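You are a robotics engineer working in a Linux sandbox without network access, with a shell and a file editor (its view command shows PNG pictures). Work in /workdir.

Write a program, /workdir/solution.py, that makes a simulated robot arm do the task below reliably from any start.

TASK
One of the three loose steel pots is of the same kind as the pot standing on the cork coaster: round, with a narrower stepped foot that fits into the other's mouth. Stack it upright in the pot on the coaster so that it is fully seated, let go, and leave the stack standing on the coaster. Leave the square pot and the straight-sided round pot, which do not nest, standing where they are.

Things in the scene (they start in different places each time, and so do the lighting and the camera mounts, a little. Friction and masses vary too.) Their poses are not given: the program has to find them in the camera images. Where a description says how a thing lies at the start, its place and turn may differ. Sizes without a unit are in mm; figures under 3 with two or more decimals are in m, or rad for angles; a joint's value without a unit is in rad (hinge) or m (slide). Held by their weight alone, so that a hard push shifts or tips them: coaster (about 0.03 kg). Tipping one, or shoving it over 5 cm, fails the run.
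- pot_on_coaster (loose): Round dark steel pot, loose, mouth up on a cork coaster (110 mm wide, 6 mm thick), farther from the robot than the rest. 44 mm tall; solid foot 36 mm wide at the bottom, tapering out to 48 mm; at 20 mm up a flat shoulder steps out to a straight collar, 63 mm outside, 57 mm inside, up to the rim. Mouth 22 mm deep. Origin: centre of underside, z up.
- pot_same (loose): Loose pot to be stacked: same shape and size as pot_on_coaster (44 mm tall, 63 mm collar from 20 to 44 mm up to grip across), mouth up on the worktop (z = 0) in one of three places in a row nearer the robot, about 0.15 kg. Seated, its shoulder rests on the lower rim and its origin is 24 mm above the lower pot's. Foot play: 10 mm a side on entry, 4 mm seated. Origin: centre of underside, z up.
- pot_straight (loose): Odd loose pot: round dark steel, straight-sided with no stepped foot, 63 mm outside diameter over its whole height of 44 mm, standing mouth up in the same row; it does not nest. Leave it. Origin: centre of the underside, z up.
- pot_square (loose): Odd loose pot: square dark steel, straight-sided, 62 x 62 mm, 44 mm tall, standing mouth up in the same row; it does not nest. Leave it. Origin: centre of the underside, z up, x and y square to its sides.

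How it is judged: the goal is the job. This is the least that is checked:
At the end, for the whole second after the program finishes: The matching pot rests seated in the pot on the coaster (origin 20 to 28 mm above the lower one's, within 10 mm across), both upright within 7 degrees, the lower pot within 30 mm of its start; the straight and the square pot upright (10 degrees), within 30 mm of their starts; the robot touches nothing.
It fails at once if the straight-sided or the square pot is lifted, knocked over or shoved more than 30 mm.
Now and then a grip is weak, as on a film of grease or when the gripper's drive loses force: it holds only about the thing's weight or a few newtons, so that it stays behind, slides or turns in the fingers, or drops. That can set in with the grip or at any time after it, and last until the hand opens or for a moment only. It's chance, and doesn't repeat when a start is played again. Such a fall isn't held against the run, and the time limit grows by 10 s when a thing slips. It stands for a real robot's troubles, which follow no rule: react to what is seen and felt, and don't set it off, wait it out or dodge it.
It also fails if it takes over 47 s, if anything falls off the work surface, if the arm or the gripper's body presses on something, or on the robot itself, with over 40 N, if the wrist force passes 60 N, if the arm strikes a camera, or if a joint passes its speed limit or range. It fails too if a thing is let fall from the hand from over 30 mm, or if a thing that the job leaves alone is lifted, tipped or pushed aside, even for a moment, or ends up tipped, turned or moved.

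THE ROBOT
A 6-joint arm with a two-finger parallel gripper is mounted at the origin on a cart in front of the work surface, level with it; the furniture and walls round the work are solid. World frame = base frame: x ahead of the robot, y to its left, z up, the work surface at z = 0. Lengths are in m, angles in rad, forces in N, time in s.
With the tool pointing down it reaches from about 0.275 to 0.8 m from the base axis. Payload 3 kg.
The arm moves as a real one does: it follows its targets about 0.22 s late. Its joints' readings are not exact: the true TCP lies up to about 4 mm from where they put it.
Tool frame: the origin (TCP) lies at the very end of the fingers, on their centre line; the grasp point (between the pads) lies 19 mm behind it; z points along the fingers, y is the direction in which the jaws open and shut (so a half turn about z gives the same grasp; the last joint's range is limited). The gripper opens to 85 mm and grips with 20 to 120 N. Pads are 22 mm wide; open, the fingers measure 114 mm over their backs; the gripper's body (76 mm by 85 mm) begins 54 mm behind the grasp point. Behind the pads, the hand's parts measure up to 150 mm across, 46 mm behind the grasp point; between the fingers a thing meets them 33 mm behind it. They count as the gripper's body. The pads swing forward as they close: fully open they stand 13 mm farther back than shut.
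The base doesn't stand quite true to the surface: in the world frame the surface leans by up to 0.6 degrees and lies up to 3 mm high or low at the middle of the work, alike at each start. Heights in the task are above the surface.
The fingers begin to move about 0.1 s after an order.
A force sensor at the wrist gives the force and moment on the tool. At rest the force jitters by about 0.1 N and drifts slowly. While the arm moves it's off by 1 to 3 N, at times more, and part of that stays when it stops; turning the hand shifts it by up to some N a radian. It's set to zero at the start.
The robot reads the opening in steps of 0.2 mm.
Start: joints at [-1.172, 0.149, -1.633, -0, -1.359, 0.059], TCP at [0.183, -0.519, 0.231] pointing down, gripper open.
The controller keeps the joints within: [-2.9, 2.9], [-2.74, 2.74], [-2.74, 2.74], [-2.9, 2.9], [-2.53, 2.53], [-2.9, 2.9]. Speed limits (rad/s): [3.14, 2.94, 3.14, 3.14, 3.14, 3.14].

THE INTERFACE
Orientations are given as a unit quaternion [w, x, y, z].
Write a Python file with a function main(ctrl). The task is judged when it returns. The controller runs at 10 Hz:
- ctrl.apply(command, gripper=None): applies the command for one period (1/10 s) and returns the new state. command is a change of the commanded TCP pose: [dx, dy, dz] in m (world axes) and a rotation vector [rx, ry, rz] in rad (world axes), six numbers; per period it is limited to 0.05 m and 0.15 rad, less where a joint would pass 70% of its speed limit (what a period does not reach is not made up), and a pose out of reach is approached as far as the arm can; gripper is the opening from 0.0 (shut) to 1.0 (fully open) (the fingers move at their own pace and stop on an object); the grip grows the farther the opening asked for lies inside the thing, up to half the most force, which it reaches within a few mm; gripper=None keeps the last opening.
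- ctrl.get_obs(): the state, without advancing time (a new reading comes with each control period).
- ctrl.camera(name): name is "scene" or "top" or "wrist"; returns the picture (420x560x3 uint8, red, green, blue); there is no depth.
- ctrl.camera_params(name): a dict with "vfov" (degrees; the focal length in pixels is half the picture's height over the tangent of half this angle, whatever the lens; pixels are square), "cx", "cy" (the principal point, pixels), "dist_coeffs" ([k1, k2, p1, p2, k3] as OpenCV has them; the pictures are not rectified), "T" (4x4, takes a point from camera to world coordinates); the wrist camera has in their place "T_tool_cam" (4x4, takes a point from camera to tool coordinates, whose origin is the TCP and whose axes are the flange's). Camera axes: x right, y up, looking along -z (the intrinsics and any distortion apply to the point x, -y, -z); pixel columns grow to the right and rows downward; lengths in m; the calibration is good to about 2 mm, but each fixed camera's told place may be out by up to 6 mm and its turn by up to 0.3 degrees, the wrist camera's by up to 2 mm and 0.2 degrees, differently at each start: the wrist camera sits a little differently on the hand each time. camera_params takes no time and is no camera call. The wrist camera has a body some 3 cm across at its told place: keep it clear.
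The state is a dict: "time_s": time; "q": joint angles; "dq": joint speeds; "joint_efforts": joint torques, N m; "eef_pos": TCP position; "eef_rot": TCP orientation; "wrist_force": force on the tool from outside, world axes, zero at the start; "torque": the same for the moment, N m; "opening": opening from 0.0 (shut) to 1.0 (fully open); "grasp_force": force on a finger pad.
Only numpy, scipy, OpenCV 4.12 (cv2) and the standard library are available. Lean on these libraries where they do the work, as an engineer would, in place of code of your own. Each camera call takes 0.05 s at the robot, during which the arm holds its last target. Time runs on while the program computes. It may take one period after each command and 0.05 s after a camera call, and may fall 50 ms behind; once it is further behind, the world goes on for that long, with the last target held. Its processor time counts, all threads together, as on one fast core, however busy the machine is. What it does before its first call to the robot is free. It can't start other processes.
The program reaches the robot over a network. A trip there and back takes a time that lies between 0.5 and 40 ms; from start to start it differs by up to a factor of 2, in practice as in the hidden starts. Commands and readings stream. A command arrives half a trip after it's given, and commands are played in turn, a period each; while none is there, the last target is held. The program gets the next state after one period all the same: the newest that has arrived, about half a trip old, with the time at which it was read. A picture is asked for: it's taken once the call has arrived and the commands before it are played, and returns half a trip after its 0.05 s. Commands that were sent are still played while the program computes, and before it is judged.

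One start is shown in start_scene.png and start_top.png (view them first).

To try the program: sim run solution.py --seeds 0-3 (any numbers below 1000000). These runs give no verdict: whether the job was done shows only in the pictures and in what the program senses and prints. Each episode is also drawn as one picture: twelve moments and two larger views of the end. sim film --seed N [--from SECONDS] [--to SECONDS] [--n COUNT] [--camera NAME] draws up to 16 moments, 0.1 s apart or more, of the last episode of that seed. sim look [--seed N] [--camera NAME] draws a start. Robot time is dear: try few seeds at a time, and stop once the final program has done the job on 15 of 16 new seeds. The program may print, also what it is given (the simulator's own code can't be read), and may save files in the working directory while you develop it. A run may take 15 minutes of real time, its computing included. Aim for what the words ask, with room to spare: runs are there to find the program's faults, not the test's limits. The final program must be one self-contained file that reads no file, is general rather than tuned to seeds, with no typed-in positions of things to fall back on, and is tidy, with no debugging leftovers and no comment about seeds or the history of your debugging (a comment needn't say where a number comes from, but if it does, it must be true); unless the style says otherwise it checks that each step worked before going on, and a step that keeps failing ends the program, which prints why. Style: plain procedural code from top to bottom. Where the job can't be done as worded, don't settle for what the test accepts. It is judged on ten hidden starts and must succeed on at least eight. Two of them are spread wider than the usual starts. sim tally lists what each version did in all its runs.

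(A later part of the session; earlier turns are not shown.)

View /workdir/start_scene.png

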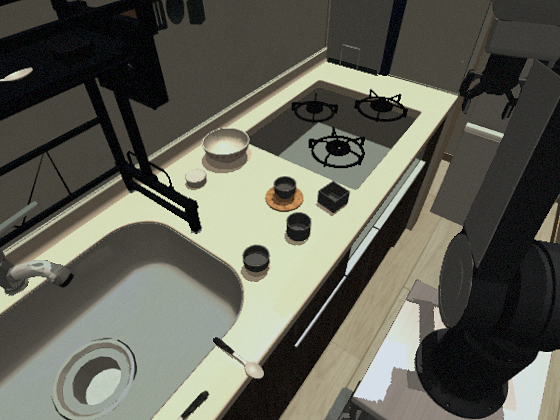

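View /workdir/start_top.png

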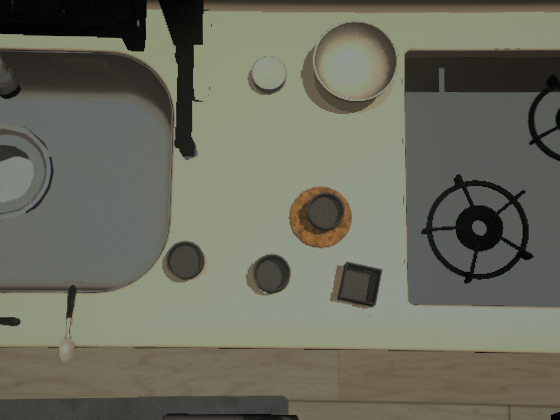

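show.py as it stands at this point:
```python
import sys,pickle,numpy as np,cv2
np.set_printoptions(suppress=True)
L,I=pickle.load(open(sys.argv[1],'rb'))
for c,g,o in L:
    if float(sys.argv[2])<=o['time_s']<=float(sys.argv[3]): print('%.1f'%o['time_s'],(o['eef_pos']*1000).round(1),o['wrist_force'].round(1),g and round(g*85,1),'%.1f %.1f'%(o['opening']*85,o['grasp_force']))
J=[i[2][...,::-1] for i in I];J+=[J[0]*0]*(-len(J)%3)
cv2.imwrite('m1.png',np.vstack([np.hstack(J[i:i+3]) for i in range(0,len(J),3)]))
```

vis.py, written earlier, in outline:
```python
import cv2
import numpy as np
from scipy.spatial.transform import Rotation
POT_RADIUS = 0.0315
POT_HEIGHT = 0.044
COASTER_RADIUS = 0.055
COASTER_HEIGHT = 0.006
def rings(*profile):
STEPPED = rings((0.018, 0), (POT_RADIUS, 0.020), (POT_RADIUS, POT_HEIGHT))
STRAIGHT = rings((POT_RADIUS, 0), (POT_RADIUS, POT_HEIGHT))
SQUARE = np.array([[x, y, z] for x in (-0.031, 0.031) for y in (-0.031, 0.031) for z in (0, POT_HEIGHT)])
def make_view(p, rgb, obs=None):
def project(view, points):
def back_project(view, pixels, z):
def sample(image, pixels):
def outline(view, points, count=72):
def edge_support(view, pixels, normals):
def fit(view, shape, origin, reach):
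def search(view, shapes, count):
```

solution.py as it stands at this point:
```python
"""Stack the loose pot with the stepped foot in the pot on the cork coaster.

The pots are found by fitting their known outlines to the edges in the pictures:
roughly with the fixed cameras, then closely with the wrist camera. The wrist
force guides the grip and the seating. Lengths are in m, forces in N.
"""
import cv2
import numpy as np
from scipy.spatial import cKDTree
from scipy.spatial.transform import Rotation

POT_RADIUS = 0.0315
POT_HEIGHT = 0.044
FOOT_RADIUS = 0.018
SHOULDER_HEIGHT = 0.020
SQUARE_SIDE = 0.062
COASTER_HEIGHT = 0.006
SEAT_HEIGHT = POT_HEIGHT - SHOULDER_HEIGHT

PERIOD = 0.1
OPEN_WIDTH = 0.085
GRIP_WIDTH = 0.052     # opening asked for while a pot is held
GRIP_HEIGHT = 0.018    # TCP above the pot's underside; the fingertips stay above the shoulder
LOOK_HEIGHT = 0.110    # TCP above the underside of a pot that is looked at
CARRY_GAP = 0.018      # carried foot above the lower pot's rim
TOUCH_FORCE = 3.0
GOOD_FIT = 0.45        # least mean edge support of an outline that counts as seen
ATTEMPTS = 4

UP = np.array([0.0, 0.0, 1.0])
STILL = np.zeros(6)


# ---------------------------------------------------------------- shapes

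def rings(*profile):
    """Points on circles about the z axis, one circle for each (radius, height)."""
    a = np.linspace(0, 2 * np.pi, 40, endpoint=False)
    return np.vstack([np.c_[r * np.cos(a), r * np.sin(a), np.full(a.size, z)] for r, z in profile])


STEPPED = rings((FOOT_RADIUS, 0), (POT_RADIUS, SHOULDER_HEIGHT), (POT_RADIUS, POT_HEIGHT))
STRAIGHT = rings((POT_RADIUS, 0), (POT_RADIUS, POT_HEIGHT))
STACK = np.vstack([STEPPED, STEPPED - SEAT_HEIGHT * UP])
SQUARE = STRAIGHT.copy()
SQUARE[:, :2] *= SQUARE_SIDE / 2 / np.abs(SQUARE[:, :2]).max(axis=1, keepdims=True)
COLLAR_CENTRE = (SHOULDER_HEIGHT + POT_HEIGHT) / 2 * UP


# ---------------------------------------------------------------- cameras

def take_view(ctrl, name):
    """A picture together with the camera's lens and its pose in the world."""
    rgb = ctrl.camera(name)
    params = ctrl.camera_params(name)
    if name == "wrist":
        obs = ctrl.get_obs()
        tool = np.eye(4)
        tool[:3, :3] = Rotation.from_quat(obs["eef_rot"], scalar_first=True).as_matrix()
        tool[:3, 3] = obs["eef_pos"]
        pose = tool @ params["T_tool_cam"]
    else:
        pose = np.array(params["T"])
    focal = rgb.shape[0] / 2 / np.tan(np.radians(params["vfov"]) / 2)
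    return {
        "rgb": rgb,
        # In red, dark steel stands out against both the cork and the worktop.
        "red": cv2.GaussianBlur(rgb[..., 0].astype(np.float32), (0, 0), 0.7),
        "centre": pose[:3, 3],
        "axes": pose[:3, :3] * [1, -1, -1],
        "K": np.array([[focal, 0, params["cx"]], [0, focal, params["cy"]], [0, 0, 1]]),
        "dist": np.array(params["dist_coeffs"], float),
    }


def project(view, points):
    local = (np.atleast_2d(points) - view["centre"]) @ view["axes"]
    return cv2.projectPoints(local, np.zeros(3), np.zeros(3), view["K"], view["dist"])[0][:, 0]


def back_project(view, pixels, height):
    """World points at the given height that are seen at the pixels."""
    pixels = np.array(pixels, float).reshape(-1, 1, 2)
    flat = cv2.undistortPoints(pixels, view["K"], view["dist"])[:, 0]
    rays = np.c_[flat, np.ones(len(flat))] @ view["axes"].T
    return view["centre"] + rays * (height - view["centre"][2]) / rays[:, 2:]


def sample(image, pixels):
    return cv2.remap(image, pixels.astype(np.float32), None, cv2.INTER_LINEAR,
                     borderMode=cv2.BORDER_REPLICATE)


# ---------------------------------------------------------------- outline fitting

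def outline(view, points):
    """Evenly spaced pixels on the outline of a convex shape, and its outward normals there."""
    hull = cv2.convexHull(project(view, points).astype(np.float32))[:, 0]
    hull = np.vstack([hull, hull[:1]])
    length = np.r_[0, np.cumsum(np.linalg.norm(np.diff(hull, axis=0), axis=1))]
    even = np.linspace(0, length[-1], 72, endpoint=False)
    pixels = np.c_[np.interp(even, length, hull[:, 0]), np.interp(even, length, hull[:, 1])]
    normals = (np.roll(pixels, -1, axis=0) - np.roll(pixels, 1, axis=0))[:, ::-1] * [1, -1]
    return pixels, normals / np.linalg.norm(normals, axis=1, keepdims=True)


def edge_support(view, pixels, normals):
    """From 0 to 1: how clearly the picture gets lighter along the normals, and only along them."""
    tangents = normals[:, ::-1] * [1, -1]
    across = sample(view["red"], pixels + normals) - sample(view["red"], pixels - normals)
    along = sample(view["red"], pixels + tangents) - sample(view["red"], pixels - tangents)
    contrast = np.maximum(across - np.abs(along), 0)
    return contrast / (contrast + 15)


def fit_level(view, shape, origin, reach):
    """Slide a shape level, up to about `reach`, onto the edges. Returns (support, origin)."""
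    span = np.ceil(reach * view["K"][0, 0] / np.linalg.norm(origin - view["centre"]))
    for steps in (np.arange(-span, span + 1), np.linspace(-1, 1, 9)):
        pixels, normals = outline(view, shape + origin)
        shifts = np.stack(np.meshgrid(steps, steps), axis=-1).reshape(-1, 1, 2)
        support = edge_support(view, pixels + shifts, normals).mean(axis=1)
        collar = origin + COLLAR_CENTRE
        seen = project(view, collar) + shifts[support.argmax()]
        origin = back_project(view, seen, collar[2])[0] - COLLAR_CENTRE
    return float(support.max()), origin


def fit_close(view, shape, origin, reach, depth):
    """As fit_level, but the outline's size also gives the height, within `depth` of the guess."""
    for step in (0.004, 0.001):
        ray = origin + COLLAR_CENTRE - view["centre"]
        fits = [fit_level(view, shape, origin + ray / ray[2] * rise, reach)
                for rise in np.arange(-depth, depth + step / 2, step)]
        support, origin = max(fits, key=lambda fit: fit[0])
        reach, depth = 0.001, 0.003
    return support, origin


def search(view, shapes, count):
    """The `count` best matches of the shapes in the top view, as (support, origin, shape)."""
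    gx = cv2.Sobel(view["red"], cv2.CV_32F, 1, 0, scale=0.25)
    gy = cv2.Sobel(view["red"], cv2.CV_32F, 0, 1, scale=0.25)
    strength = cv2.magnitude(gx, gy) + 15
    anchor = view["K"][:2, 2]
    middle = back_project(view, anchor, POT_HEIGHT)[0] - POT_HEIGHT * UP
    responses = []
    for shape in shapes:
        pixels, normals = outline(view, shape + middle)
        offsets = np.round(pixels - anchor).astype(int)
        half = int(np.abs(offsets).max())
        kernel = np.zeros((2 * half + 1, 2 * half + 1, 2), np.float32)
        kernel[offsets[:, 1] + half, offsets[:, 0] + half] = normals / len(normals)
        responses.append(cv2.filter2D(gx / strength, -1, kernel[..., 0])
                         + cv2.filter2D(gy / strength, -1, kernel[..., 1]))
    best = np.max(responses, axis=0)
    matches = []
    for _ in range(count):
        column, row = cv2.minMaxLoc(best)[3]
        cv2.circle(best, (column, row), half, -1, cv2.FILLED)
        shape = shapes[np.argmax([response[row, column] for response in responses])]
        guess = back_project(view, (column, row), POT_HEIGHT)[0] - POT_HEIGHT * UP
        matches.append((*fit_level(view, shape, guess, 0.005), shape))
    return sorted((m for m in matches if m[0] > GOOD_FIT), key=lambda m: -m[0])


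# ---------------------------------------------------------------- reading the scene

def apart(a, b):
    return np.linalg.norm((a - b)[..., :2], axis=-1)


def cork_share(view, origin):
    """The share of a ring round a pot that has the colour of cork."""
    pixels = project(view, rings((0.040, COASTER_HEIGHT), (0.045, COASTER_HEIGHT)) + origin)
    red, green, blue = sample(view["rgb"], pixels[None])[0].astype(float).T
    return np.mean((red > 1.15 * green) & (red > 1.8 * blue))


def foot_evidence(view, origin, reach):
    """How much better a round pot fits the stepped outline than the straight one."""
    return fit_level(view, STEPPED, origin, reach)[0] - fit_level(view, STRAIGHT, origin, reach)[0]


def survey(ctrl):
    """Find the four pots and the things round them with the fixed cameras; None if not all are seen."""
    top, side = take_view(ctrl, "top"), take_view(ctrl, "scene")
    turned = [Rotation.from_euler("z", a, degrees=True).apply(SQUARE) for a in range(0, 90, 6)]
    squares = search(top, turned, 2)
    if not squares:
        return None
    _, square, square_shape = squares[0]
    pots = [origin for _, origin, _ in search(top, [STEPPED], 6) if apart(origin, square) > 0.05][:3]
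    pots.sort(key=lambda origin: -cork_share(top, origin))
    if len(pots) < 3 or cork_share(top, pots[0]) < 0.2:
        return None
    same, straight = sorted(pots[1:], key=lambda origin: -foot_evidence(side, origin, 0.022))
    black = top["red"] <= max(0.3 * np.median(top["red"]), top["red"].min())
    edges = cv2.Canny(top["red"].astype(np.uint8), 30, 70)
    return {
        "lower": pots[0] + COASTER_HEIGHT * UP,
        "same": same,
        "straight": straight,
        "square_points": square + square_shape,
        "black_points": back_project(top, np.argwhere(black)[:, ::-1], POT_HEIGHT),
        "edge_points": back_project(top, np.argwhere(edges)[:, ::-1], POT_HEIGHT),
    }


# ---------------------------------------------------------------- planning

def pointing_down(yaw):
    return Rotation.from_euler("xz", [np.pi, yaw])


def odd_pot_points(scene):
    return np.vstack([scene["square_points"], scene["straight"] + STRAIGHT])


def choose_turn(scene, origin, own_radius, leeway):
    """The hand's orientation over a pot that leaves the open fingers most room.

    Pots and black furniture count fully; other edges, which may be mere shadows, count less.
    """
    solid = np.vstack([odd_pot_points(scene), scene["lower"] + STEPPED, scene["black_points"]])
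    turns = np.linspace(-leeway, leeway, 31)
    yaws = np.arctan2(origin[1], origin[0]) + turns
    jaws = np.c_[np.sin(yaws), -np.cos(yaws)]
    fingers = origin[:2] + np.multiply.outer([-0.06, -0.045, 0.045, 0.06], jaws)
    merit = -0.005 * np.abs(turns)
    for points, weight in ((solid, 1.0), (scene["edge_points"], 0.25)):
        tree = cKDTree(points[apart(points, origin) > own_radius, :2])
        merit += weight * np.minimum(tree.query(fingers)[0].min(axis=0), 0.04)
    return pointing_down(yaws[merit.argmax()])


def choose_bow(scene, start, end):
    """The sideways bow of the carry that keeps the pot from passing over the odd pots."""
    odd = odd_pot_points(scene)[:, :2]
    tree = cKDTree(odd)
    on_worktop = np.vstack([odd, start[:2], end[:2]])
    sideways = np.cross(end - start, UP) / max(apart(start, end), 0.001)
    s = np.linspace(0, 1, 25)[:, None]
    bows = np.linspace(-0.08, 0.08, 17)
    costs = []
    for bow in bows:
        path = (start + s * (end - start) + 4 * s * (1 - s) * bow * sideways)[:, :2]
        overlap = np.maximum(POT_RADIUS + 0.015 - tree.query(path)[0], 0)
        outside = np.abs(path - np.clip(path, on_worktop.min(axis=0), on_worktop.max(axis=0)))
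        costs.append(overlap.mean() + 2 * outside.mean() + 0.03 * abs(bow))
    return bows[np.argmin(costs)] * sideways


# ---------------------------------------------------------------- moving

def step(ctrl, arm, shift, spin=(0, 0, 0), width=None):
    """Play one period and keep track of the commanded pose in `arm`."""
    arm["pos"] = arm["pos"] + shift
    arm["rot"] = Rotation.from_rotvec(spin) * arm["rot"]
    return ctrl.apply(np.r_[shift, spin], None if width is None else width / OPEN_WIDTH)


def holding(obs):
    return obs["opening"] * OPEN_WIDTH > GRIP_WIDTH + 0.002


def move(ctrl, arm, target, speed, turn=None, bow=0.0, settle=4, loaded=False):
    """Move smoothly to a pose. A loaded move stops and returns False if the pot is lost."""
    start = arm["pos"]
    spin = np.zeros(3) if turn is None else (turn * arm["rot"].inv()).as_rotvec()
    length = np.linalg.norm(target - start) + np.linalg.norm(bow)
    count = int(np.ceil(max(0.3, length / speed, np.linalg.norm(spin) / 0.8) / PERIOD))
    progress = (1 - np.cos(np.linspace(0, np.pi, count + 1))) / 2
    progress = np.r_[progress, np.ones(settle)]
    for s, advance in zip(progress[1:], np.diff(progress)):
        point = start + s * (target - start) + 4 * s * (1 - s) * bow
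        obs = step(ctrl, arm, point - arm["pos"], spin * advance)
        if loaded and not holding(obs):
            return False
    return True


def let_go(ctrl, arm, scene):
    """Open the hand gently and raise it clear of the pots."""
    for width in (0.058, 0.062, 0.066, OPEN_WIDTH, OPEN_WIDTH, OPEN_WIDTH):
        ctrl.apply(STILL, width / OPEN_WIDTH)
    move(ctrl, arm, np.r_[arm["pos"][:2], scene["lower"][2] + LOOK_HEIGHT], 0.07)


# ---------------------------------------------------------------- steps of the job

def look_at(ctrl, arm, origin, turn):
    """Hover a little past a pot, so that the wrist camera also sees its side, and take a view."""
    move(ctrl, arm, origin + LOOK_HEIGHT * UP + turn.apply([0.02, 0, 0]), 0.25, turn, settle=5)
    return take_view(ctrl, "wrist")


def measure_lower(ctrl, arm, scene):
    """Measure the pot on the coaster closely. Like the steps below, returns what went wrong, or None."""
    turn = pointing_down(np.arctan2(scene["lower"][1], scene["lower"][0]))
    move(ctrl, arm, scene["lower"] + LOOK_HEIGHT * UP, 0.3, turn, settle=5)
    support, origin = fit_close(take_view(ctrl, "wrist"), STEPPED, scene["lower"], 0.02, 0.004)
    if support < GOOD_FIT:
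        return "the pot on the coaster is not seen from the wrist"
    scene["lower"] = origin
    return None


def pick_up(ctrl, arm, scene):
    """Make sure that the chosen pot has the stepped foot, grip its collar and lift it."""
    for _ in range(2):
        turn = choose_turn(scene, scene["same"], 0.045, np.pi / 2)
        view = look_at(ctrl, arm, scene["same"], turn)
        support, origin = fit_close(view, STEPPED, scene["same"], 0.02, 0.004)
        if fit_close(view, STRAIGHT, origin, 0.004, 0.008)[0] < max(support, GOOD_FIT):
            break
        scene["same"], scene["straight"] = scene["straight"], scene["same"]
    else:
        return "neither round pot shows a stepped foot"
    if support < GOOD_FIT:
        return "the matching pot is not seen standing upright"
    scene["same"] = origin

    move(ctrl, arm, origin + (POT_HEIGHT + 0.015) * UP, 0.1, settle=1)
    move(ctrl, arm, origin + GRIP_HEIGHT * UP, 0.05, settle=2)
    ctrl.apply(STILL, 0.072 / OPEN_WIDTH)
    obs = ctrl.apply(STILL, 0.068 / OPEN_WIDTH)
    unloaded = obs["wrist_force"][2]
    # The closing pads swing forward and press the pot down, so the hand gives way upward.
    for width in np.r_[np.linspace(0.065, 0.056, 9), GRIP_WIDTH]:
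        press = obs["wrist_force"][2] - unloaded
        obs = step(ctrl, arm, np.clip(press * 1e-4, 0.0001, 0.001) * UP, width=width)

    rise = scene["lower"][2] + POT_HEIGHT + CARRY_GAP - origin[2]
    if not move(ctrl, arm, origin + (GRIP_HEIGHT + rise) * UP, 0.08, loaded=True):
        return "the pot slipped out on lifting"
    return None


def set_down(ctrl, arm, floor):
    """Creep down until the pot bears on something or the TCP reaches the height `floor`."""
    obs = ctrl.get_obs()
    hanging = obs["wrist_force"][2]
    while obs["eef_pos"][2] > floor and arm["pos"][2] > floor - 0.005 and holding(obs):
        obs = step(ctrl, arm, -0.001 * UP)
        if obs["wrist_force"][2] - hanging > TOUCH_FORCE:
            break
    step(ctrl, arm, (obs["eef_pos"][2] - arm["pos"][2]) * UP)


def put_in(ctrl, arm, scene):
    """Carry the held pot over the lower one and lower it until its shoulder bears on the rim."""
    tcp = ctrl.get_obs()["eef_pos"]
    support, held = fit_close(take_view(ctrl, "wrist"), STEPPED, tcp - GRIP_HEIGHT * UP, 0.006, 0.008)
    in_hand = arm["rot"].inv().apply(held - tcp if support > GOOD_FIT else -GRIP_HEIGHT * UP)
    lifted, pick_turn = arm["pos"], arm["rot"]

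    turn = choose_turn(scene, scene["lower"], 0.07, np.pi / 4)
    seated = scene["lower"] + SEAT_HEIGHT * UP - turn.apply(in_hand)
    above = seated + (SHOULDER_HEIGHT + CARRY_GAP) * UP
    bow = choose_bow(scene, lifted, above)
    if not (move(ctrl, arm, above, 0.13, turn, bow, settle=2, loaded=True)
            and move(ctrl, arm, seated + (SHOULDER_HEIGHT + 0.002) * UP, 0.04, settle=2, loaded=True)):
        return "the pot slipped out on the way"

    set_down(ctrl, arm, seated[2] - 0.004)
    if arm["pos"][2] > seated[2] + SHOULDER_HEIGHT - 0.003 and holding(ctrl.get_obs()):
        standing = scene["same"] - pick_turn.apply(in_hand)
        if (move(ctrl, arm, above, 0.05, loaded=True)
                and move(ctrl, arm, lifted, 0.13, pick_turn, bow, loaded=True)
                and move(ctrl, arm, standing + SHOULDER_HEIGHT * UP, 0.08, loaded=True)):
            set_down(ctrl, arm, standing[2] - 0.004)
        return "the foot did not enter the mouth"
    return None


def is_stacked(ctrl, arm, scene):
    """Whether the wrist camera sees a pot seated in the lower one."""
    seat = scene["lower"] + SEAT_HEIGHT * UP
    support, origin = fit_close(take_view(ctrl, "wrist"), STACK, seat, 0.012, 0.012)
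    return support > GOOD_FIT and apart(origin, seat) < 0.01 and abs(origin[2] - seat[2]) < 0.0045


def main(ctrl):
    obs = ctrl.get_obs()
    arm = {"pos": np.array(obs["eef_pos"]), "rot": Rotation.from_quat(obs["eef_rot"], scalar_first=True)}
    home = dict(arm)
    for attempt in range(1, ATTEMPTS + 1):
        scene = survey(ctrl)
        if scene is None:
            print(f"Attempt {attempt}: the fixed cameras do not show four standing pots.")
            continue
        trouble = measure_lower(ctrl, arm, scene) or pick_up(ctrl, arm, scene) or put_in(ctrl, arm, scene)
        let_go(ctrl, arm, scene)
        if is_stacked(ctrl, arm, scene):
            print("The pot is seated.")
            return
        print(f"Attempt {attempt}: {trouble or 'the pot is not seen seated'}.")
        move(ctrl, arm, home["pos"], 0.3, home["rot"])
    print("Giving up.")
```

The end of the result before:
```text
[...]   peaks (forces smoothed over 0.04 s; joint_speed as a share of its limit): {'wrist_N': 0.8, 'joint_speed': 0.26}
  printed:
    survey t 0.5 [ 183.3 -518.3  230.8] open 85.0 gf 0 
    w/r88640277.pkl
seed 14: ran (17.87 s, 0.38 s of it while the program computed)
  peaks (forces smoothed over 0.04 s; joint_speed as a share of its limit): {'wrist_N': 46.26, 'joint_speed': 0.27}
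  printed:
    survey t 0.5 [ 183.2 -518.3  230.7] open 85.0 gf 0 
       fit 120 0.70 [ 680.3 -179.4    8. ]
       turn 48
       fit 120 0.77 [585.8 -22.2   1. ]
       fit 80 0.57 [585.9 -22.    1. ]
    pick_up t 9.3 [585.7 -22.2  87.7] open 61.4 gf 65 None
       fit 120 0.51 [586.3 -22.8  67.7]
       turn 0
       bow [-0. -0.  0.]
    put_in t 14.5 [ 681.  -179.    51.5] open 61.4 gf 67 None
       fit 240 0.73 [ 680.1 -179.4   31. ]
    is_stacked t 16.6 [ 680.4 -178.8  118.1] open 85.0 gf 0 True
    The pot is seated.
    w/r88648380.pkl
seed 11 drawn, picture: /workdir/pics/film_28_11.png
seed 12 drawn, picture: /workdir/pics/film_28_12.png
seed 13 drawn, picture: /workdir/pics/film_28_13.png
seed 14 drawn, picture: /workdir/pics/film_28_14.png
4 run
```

```bash
cd /workdir; python3 show.py w/r88648478.pkl 5.5 15; sim film --seed 13 --from 2.6 --to 3.1 --n 4 --camera scene
```

View /workdir/pics/film_28_13.png

```text
5.5 [ 377.7 -249.    56.1] [-0.1  0.3  0.3] None 85.0 0.0
5.6 [ 377.6 -248.9   50.9] [-0.3  0.4 -0.7] None 85.0 0.0
5.7 [ 377.4 -248.8   44.6] [-0.4 -0.3 -0.1] None 85.0 0.0
5.8 [ 377.3 -248.8   37.9] [0.1 0.  0.6] None 85.0 0.0
5.9 [ 377.2 -248.7   31.5] [0.3 0.5 0.3] None 85.0 0.0
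6.0 [ 377.1 -248.7   26.2] [-0.3  0.2 -0.3] None 85.0 0.0
6.1 [ 377.1 -248.7   22.6] [-0.2 -0.5  0.5] None 85.0 0.0
6.2 [ 377.1 -248.7   20.8] [-0.6  0.1  0.1] None 85.0 0.0
6.3 [ 377.2 -248.8   20.2] [-0.2 -0.3 -0.1] 72.0 85.0 0.0
6.4 [ 377.3 -248.8   19.9] [ 0.  -0.3 -0.1] 68.0 75.0 0.0
6.5 [ 377.3 -248.8   19.8] [-0.1 -0.2  0. ] 65.0 68.1 0.0
6.6 [ 377.3 -248.8   19.8] [ 0.1 -0.3  0. ] 63.9 65.1 0.0
6.7 [ 377.3 -248.8   19.8] [-0.4 -0.2  3.3] 62.7 64.0 2.8
6.8 [ 377.4 -248.8   19.9] [-2.6  1.8 19.4] 61.6 63.0 18.4
6.9 [ 377.4 -248.9   20. ] [-5.3  4.5 38.2] 60.5 62.3 38.2
7.0 [ 377.5 -249.    20.1] [-6.7  5.9 51.6] 59.4 61.9 53.6
7.1 [ 377.5 -249.    20.1] [-6.6  6.  51.6] 58.2 61.9 53.6
7.2 [ 377.4 -248.9   20.1] [-3.2  3.6 49. ] 57.1 61.9 53.5
7.3 [ 377.4 -248.9   20.3] [-1.2  1.  30.1] 56.0 61.7 57.8
7.4 [ 377.4 -248.9   20.5] [ 1.4 -1.3 16.9] 52.0 61.7 61.1
7.5 [ 377.  -248.6   20.6] [ 1.  -0.7  3.3] None 61.4 64.2
7.6 [ 375.6 -247.8   21.4] [-0.2  0.1 -1.4] None 61.4 65.4
7.7 [ 374.7 -247.2   25. ] [-0.1 -0.  -2. ] None 61.4 65.4
7.8 [ 373.7 -246.4   31.5] [-0.3  0.6 -2.3] None 61.4 65.4
7.9 [ 374.5 -246.8   41.7] [-0.1  0.1 -1.3] None 61.4 65.4
8.0 [ 376.3 -247.8   54.1] [ 0.2 -0.4 -2.6] None 61.4 65.4
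8.1 [ 377.2 -248.3   66. ] [-0.8 -0.2 -2.3] None 61.4 65.4
8.2 [ 377.5 -248.5   75.8] [ 0.   0.9 -2.4] None 61.4 65.4
8.3 [ 377.7 -248.5   82.7] [-0.1 -0.5 -1.8] None 61.4 65.4
8.4 [ 377.6 -248.5   86.1] [-0.1 -0.1 -1.3] None 61.4 65.4
8.5 [ 377.4 -248.4   87.3] [-0.1  0.1 -1.9] None 61.4 65.4
8.6 [ 377.2 -248.3   87.8] [-0.3  0.1 -1.9] None 61.4 65.4
8.8 [ 377.3 -248.4   88.2] [-0.1  0.2 -1.8] None 61.4 65.4
8.9 [ 377.6 -248.5   88.5] [-0.4 -0.1 -1.8] None 61.4 65.4
9.0 [ 379.1 -249.3   89.9] [-0.6 -0.4 -1.8] None 61.4 65.4
9.1 [ 383.8 -248.5   92. ] [-0.1 -0.8 -1.5] None 61.4 65.4
9.2 [ 391.3 -244.5   91.8] [-0.7 -0.7 -1.7] None 61.4 65.4
9.3 [ 401.  -238.6   90.5] [-0.3  0.3 -2.5] None 61.4 65.4
9.4 [ 413.  -232.    89.9] [-0.7 -0.1 -1.9] None 61.4 65.4
9.5 [ 427.2 -225.    90. ] [ 0.1  0.7 -0.8] None 61.4 65.4
9.6 [ 443.  -217.3   90.2] [ 0.5  0.3 -1.7] None 61.4 65.4
9.7 [ 459.9 -208.9   90.4] [ 0.4 -0.5 -2.4] None 61.4 65.4
9.8 [ 477.5 -200.2   90.5] [ 1.3  1.2 -2.3] None 61.4 65.4
9.9 [ 495.2 -191.3   90.7] [-0.2 -1.  -1.8] None 61.4 65.4
10.0 [ 512.5 -182.6   90.7] [-0.1 -0.2 -1. ] None 61.4 65.4
10.1 [ 528.9 -174.3   90.7] [ 0.6 -0.8 -2.7] None 61.4 65.4
10.2 [ 543.8 -166.7   90.7] [ 0.  -0.7 -1.4] None 61.4 65.4
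10.3 [ 556.8 -159.9   90.6] [ 0.8 -0.5 -3.1] None 61.4 65.4
10.4 [ 567.5 -154.3   90.4] [-0.2  0.5 -1.4] None 61.4 65.4
10.5 [ 575.4 -149.9   89.9] [ 0.2  0.5 -1.8] None 61.4 65.4
10.6 [ 580.5 -147.    89.5] [ 0.4  0.1 -2. ] None 61.4 65.4
10.7 [ 583.1 -145.5   89.4] [ 0.1 -0.1 -1.4] None 61.4 65.4
10.8 [ 584.1 -144.9   89.4] [-0.4 -0.5 -1.7] None 61.4 65.4
10.9 [ 584.5 -144.9   89.2] [-0.4 -0.3 -1.5] None 61.4 65.4
11.0 [ 584.  -145.    87.8] [ 0.3 -0.1 -1.1] None 61.4 65.4
11.1 [ 584.3 -145.    85.2] [-0.1 -0.  -1.4] None 61.4 65.4
11.2 [ 586.6 -145.3   82.2] [ 0.3 -0.7 -2.3] None 61.4 65.4
11.3 [ 587.7 -145.5   79.5] [-0.   0.1 -2. ] None 61.4 65.4
11.4 [ 586.9 -145.3   76.6] [-0.8  0.6 -2.2] None 61.4 65.4
11.5 [ 585.9 -145.1   75. ] [-0.5 -0.2 -1.6] None 61.4 65.4
11.6 [ 585.6 -145.1   74.1] [-0.1  0.1 -1. ] None 61.4 65.4
11.7 [ 585.5 -145.    73.2] [-0.2  0.3 -1.6] None 61.4 65.4
11.8 [ 585.3 -145.    72. ] [-0.3  0.3 -1.5] None 61.4 65.4
11.9 [ 585.2 -145.    70.9] [-0.1  0.1 -1.8] None 61.4 65.4
12.0 [ 585.2 -145.    69.9] [ 0.1 -0.2 -1.5] None 61.4 65.4
12.1 [ 585.1 -145.    68.8] [ 0.1 -0.1 -1.8] None 61.4 65.4
12.2 [ 585.1 -145.    67.8] [-0.3 -0.1 -1.8] None 61.4 65.4
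12.3 [ 585.1 -145.    66.8] [ 0.1  0.  -1.6] None 61.4 65.4
12.4 [ 585.1 -145.    65.8] [-0.3 -0.1 -1.8] None 61.4 65.4
12.5 [ 585.1 -145.    64.8] [ 0.   0.1 -1.4] None 61.4 65.4
12.6 [ 585.1 -145.    63.8] [-0.4  0.5 -1.6] None 61.4 65.4
12.7 [ 585.1 -145.    62.8] [-0.4  0.3 -1.8] None 61.4 65.4
12.8 [ 585.1 -145.    61.8] [-0.4  0.2 -1.5] None 61.4 65.4
12.9 [ 585.1 -145.    60.8] [-0.1  0.5 -1.3] None 61.4 65.4
13.0 [ 585.1 -145.    59.8] [ 0.   0.3 -2. ] None 61.4 65.4
13.1 [ 585.1 -145.    58.8] [-0.2  0.  -1.5] None 61.4 65.4
13.2 [ 585.1 -145.    57.8] [-0.1 -0.1 -1.7] None 61.4 65.4
13.3 [ 585.1 -145.    56.8] [-0.3  0.2 -1.8] None 61.4 65.4
13.4 [ 585.1 -145.    55.8] [-0.3  0.2 -1.7] None 61.4 65.4
13.5 [ 585.1 -144.9   54.8] [-0.3 -0.1 -1.8] None 61.4 65.4
13.6 [ 585.1 -144.9   53.8] [-0.   0.1 -1.7] None 61.4 65.4
13.7 [ 585.1 -145.    52.8] [-0.5 -0.3 -1.3] None 61.4 65.4
13.8 [ 585.1 -145.    51.8] [-0.4 -0.2 -1.5] None 61.4 65.4
13.9 [ 585.2 -145.    50.9] [-0.9  0.2  6.3] None 61.4 65.9
14.0 [ 585.3 -145.    50.8] [-2.2  0.5 13.1] None 61.4 66.6
14.1 [ 585.4 -145.    50.8] [-2.4  0.6 13. ] 58.0 61.4 66.6
14.2 [ 585.4 -145.    50.8] [-2.3  0.5 13.1] 62.0 61.4 66.6
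14.3 [ 585.3 -145.    50.7] [-0.4  0.   2.3] 66.0 62.1 43.1
14.4 [ 585.3 -145.    50.7] [-0.3 -0.  -0.1] 85.0 66.0 0.0
14.5 [ 585.3 -145.    50.7] [-0.3 -0.2  0.2] 85.0 76.2 0.0
14.6 [ 585.3 -145.    50.7] [-0.2 -0.1  0.2] 85.0 85.0 0.0
14.7 [ 585.3 -145.    50.7] [-0.1 -0.   0.2] None 85.0 0.0
14.8 [ 585.3 -145.    50.7] [-0.1 -0.1  0.3] None 85.0 0.0
14.9 [ 584.3 -144.8   50.7] [-0.7  0.   0.5] None 85.0 0.0
15.0 [ 582.1 -144.4   53. ] [-0.2 -0.7 -0.8] None 85.0 0.0
picture: /workdir/pics/part_0_13.png
```

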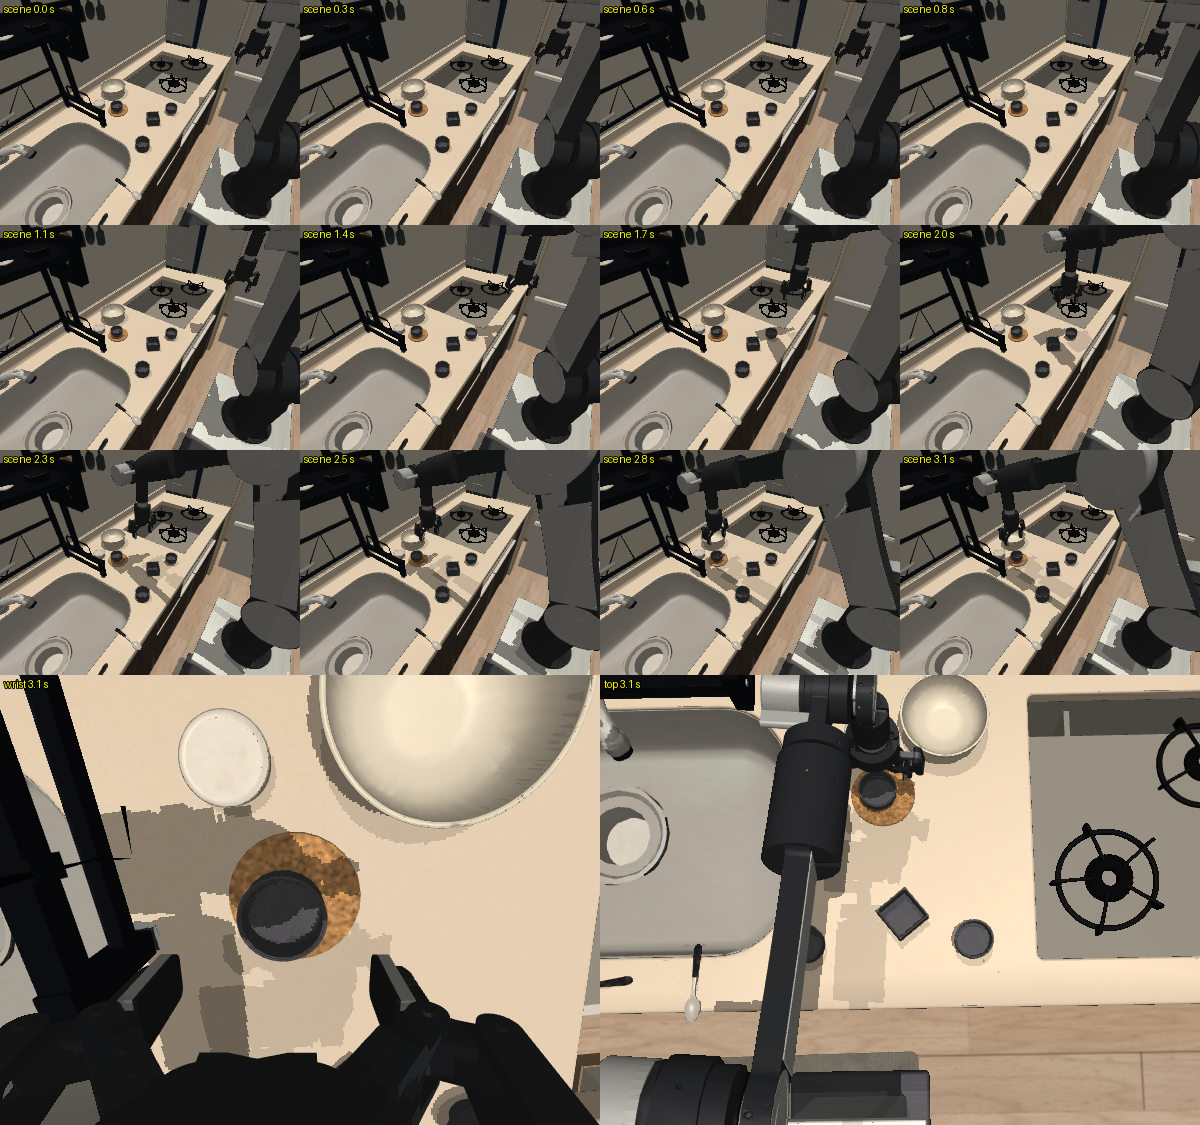

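```bash
cd /workdir; cat > t3.py <<'E'
from vis import *
import pickle,glob
np.set_printoptions(precision=3,suppress=True)
O=[o for f in glob.glob('w/r*') for c,g,o in pickle.load(open(f,'rb'))[0]]
q=np.array([o['q'] for o in O]);p=np.array([o['eef_pos'] for o in O])
r=p[:,0]*np.cos(q[:,0])+p[:,1]*np.sin(q[:,0]);t=-p[:,0]*np.sin(q[:,0])+p[:,1]*np.cos(q[:,0])
a=q[:,1];b=q[:,1]-q[:,2]
A=np.c_[np.sin(a),np.cos(a),np.sin(b),np.cos(b),a*0+1]
print(t.mean(),np.linalg.lstsq(A,r)[:2],np.linalg.lstsq(A,p[:,2])[:2])
L,I=pickle.load(open('w/r88640277.pkl','rb'));print(L[-1][2]['eef_pos'],L[-2][2]['eef_pos'])
top=make_view(I[0][1],I[0][2]);sc=make_view(I[1][1],I[1][2])
out=[]
for v in (sc,top):
    im=cv2.resize((255*(v['rgb'][...,::-1]/255)**.4).astype('uint8'),None,fx=2,fy=2)
    for z,col in((.35,(255,0,0)),(.42,(0,255,0)),(.5,(0,0,255)),(.6,(0,255,255))):
        c=back_project(top,[(150,32)],z)[0];print(c)
        cv2.polylines(im,[(2*project(v,[c+[0,.3,0],c,c+[.15,0,0]])).astype(np.int32)],False,col)
    out.append(im[:600,:800])
cv2.imwrite('m1.png',np.hstack(out))
E
python3 t3.py; sim film --seed 13 --from 2.4 --to 3.1 --n 4 --camera top
```

View /workdir/m1.png

View /workdir/pics/part_0_13.png

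```text
-0.03226180227879447 (array([ 0.375, -0.004,  0.522, -0.007, -0.014]), array([0.001])) (array([-0.   ,  0.377, -0.   ,  0.504, -0.035]), array([0.]))
[ 0.698 -0.088  0.119] [ 0.694 -0.092  0.121]
[0.722 0.047 0.35 ]
[0.694 0.034 0.42 ]
[0.662 0.019 0.5  ]
[0.622 0.001 0.6  ]
[0.722 0.047 0.35 ]
[0.694 0.034 0.42 ]
[0.662 0.019 0.5  ]
[0.622 0.001 0.6  ]
picture: /workdir/pics/part_1_13.png
```

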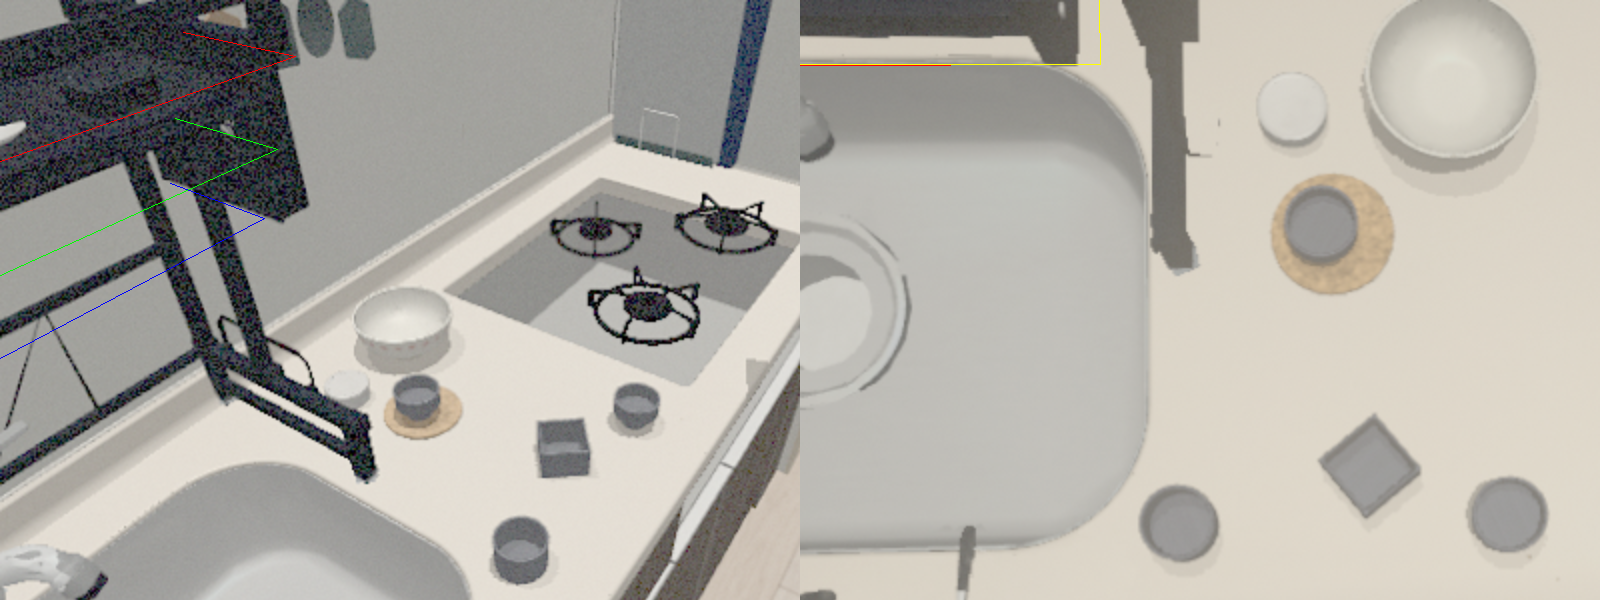

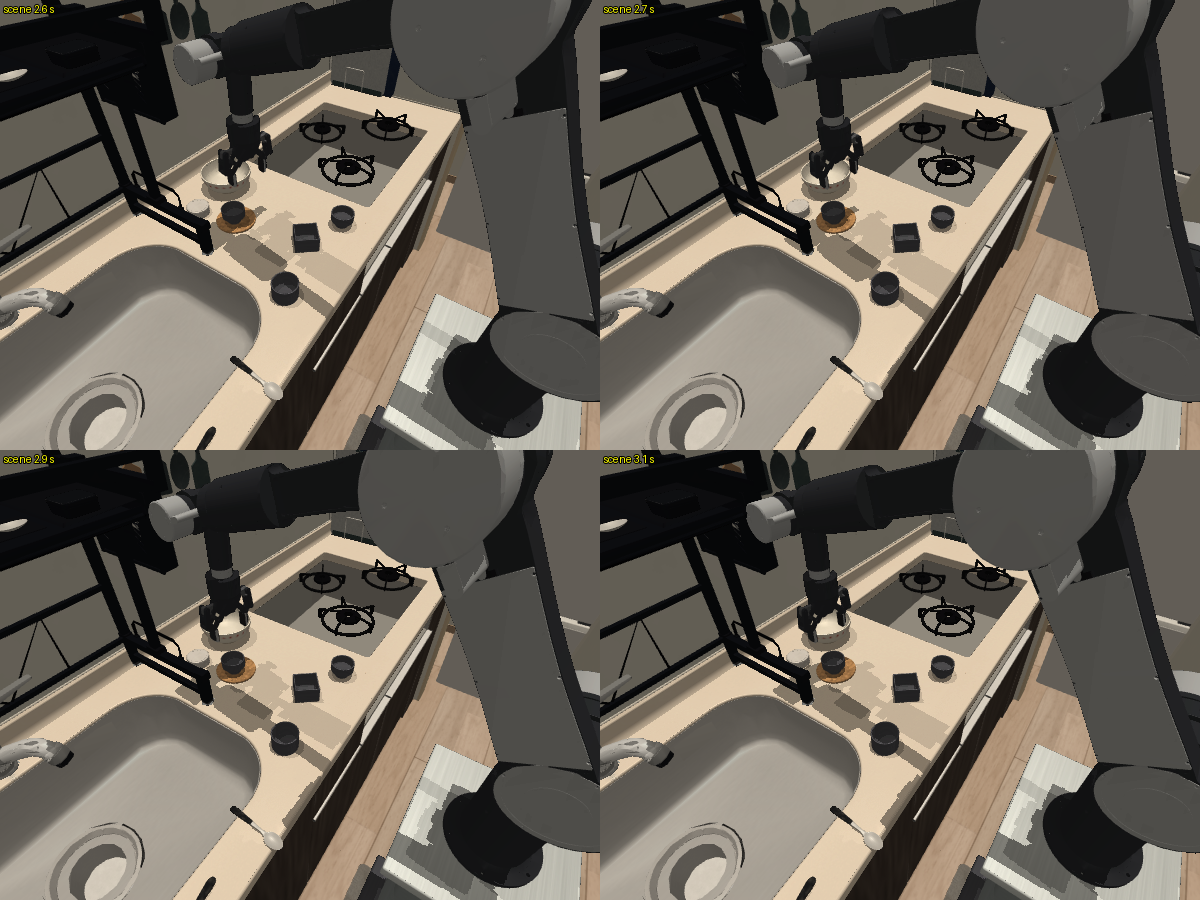

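```bash
cd /workdir; cat > ed.py <<'E'
import re
s=open('solution.py').read()
def rep(a,b):
    global s
    assert s.count(a)==1,a
    s=s.replace(a,b)
def fn(name,body):
    global s
    s,n=re.subn(r'def '+name+r'\(.*?(?=\n\n\n|\Z)',lambda m:body.strip('\n'),s,1,re.S);assert n
def save(): open('solution.py','w').write(re.sub(r'\n{4,}','\n\n\n',s).rstrip('\n')+'\n')
E
cat > e1.py <<'E'
from ed import *
rep('GRIP_HEIGHT = 0.018    # TCP above the pot\'s underside; the fingertips stay above the shoulder\n',
'GRIP_DEPTH = 0.013     # TCP past the collar\'s centre; the fingertips stay above the shoulder\n')
rep('TOUCH_FORCE = 3.0\n','''HAND_LENGTH = 0.30     # from the TCP to the arm's wrist, roughly
WRIST_NEAR = 0.31      # the wrist stays this far from the base axis ...
WRIST_FAR = 0.60       # ... and about this far ahead at most, short of the dish rack's shelf
TOUCH_FORCE = 3.0
FIRM_GRIP = 20.0
''')
fn('pointing_down','''
def hand_turn(yaw, lean):
    """The hand pointing down, then leant about the jaws' axis, away from its camera's side."""
    return Rotation.from_euler("xyz", [np.pi, -lean, yaw])


def choose_lean(scene):
    """The lean that keeps the wrist clear of the rack when the hand is over the coaster."""
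    return np.arcsin(np.clip((scene["lower"][0] - WRIST_FAR) / HAND_LENGTH, 0.25, 0.45))


def grip_offset(turn):
    """From a pot's origin to the TCP that grips its collar."""
    return COLLAR_CENTRE + turn.apply([0, 0, GRIP_DEPTH])
''')
fn('choose_turn','''
def choose_yaw(scene, origin, own_radius, leeway):
    """The hand's yaw over a pot that leaves the open fingers most room.

    Pots and black furniture count fully; other edges, which may be mere shadows, count less.
    """
    solid = np.vstack([odd_pot_points(scene), scene["lower"] + STEPPED, scene["black_points"]])
    yaws = np.linspace(-leeway, leeway, 31)
    ahead = np.c_[np.cos(yaws), np.sin(yaws)]
    wrists = origin[:2] - HAND_LENGTH * np.sin(choose_lean(scene)) * ahead
    fingers = origin[:2] + np.multiply.outer([-0.06, -0.045, 0.045, 0.06], ahead[:, ::-1] * [1, -1])
    merit = 0.2 * np.minimum(np.linalg.norm(wrists, axis=1), WRIST_NEAR) - 0.005 * np.abs(yaws)
    for points, weight in ((solid, 1.0), (scene["edge_points"], 0.25)):
        tree = cKDTree(points[apart(points, origin) > own_radius, :2])
        merit += weight * np.minimum(tree.query(fingers)[0].min(axis=0), 0.04)
    return yaws[merit.argmax()]
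''')
fn('look_at','')
fn('measure_lower','''
def measure_lower(ctrl, arm, scene):
    """Measure the pot on the coaster closely. Like the steps below, returns what went wrong, or None."""
    move(ctrl, arm, scene["lower"] + LOOK_HEIGHT * UP, 0.3, hand_turn(0, choose_lean(scene)), settle=5)
    support, origin = fit_close(take_view(ctrl, "wrist"), STEPPED, scene["lower"], 0.02, 0.004)
    if support < GOOD_FIT:
        return "the pot on the coaster is not seen from the wrist"
    scene["lower"] = origin
    return None


def measure_same(ctrl, arm, scene):
    """Look at the round pots at a slant, to be sure which has the foot, and measure that one."""
    for _ in range(2):
        scene["yaw"] = choose_yaw(scene, scene["same"], 0.045, np.pi / 2)
        turn = hand_turn(scene["yaw"], 0)
        move(ctrl, arm, scene["same"] + LOOK_HEIGHT * UP + turn.apply([0.02, 0, 0]), 0.25, turn, settle=5)
        view = take_view(ctrl, "wrist")
        support, origin = fit_close(view, STEPPED, scene["same"], 0.02, 0.004)
        if fit_close(view, STRAIGHT, origin, 0.004, 0.008)[0] > max(support, GOOD_FIT):
            scene["same"], scene["straight"] = scene["straight"], scene["same"]
        elif support < GOOD_FIT:
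            return "the matching pot is not seen standing upright"
        else:
            scene["same"] = origin
            return None
    return "neither round pot shows a stepped foot"


def grip_and_lift(ctrl, arm, scene):
    """Grip the matching pot by its collar and lift it to carrying height."""
    turn = hand_turn(scene["yaw"], choose_lean(scene))
    grip = scene["same"] + grip_offset(turn)
    move(ctrl, arm, grip + 0.04 * UP, 0.08, turn, settle=2)
    move(ctrl, arm, grip, 0.05, settle=2)
    obs = ctrl.apply(STILL, 0.072 / OPEN_WIDTH)
    if np.linalg.norm(obs["eef_pos"] - grip) > 0.005:
        return "the hand did not reach the pot"

    # The closing pads swing forward and press the pot down about as hard as they squeeze it,
    # so the grip stays light until the pot has left the worktop.
    unloaded = obs["wrist_force"][2]
    for width in np.r_[0.067, np.arange(0.0645, 0.061, -0.0004)]:
        if ctrl.apply(STILL, width / OPEN_WIDTH)["grasp_force"] > TOUCH_FORCE:
            break
    for count in range(8):
        obs = step(ctrl, arm, 0.0015 * UP)
        if count >= 2 and obs["wrist_force"][2] < unloaded + 1:
            break
    for _ in range(3):
        obs = ctrl.apply(STILL, GRIP_WIDTH / OPEN_WIDTH)
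    if not holding(obs) or obs["grasp_force"] < FIRM_GRIP:
        set_down(ctrl, arm, grip[2])
        return "the grip is not firm"

    rise = scene["lower"][2] + POT_HEIGHT + CARRY_GAP - scene["same"][2]
    if not move(ctrl, arm, grip + rise * UP, 0.08, loaded=True):
        return "the pot slipped out on lifting"
    return None
''')
fn('pick_up','''
def pick_up(ctrl, arm, scene):
    """Measure, grip and lift the matching pot, with a fresh grip if the first does not hold."""
    trouble = measure_same(ctrl, arm, scene)
    if trouble:
        return trouble
    trouble = grip_and_lift(ctrl, arm, scene)
    if not trouble:
        return None
    print(f"Gripping again: {trouble}.")
    let_go(ctrl, arm, scene)
    return measure_same(ctrl, arm, scene) or grip_and_lift(ctrl, arm, scene)
''')
fn('step','''
def step(ctrl, arm, shift, spin=(0, 0, 0)):
    """Play one period and keep track of the commanded pose in `arm`."""
    arm["pos"] = arm["pos"] + shift
    arm["rot"] = Rotation.from_rotvec(spin) * arm["rot"]
    return ctrl.apply(np.r_[shift, spin])
''')
rep('''    support, held = fit_close(take_view(ctrl, "wrist"), STEPPED, tcp - GRIP_HEIGHT * UP, 0.006, 0.008)
    in_hand = arm["rot"].inv().apply(held - tcp if support > GOOD_FIT else -GRIP_HEIGHT * UP)
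''','''    expected = tcp - grip_offset(arm["rot"])
    support, held = fit_close(take_view(ctrl, "wrist"), STEPPED, expected, 0.006, 0.008)
    in_hand = arm["rot"].inv().apply((held if support > GOOD_FIT else expected) - tcp)
''')
rep('choose_turn(scene, scene["lower"], 0.07, np.pi / 4)','hand_turn(choose_yaw(scene, scene["lower"], 0.07, 0.5), choose_lean(scene))')
save()
E
python3 e1.py; sed -i "s/elif name=='choose_turn'.*/elif name=='choose_yaw': print('   yaw %.0f'%np.degrees(r))/; s/'choose_turn'/'choose_yaw'/" wrap.txt; cat solution.py wrap.txt > dev.py; sim run dev.py --seeds 13; sim run dev.py --seeds 2-4
```

```text
seed 13: ran (19.44 s, 0.35 s of it while the program computed)
  peaks (forces smoothed over 0.04 s; joint_speed as a share of its limit): {'wrist_N': 13.64, 'joint_speed': 0.26}
  printed:
    survey t 0.5 [ 183.2 -518.3  230.8] open 85.0 gf 0 
       fit 120 0.68 [695.7 -86.7  10. ]
       yaw 12
       fit 120 0.81 [ 441.5 -242.7    1. ]
       fit 80 0.61 [ 441.3 -242.8    1. ]
    pick_up t 9.9 [ 445.  -243.    91.5] open 60.7 gf 65 None
       fit 120 0.58 [ 442.3 -245.1   71.8]
       yaw 0
       bow [ 0.005 -0.009  0.   ]
    put_in t 16.1 [700.1 -85.5  52.3] open 60.7 gf 67 None
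       fit 240 0.69 [696.7 -87.3  34. ]
    is_stacked t 18.1 [698.7 -85.3 120. ] open 85.0 gf 0 True
    The pot is seated.
    w/r88751979.pkl
seed 13 drawn, picture: /workdir/pics/film_29_13.png
1 run
seed 2: ran (16.94 s, 0.35 s of it while the program computed)
  peaks (forces smoothed over 0.04 s; joint_speed as a share of its limit): {'wrist_N': 15.56, 'joint_speed': 0.27}
  printed:
    survey t 0.5 [ 183.3 -518.3  230.7] open 85.0 gf 0 
       fit 120 0.74 [ 620.2 -134.7    8. ]
       yaw 0
       fit 120 0.80 [ 494.6 -158.5    0. ]
       fit 80 0.59 [ 493.9 -158.7   -1. ]
    pick_up t 9.0 [ 497.7 -158.9   89.3] open 61.0 gf 65 None
       fit 120 0.49 [ 495.6 -159.6   68.9]
       yaw 0
       bow [ 0. -0.  0.]
    put_in t 13.6 [ 623.  -134.3   51.2] open 61.0 gf 67 None
       fit 240 0.74 [ 620.4 -135.5   31. ]
    is_stacked t 15.6 [ 622.2 -134.2  118.1] open 85.0 gf 0 True
    The pot is seated.
    w/r88769569.pkl
seed 3: ran (18.83 s, 0.36 s of it while the program computed)
  peaks (forces smoothed over 0.04 s; joint_speed as a share of its limit): {'wrist_N': 11.74, 'joint_speed': 0.25}
  printed:
    survey t 0.5 [ 183.3 -518.3  230.8] open 85.0 gf 0 
       fit 120 0.58 [ 678.4 -142.5   11. ]
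       yaw 30
       fit 120 0.78 [447.1  30.9   0. ]
       fit 80 0.56 [445.6  30.7  -2. ]
    pick_up t 9.5 [449.9  31.9  92.4] open 61.2 gf 65 None
       fit 120 0.54 [448.5  30.3  72.9]
       yaw 0
       bow [-0. -0.  0.]
    put_in t 15.5 [ 681.3 -142.3   52.6] open 61.2 gf 67 None
       fit 240 0.54 [ 678.6 -143.    34. ]
    is_stacked t 17.5 [ 680.4 -141.9  121. ] open 85.0 gf 0 True
    The pot is seated.
    w/r88770375.pkl
seed 4: ran (17.06 s, 0.37 s of it while the program computed)
  peaks (forces smoothed over 0.04 s; joint_speed as a share of its limit): {'wrist_N': 15.68, 'joint_speed': 0.27}
  printed:
    survey t 0.5 [ 183.3 -518.3  230.7] open 85.0 gf 0 
       fit 120 0.74 [661.6 -65.1   7. ]
       yaw 6
       fit 120 0.79 [ 570.4 -152.3   -1. ]
       fit 80 0.59 [ 564.5 -153.2  -10. ]
    pick_up t 9.0 [ 573.5 -152.3   88.2] open 61.4 gf 65 None
       fit 120 0.47 [ 572.1 -153.1   67.8]
       yaw 29
       bow [ 0. -0.  0.]
    put_in t 13.7 [663.5 -64.1  49.8] open 61.4 gf 67 None
       fit 240 0.75 [662.  -65.5  31. ]
    is_stacked t 15.8 [662.6 -64.2 117.1] open 85.0 gf 0 True
    The pot is seated.
    w/r88769852.pkl
seed 2 drawn, picture: /workdir/pics/film_32_2.png
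seed 3 drawn, picture: /workdir/pics/film_32_3.png
seed 4 drawn, picture: /workdir/pics/film_32_4.png
3 run
```

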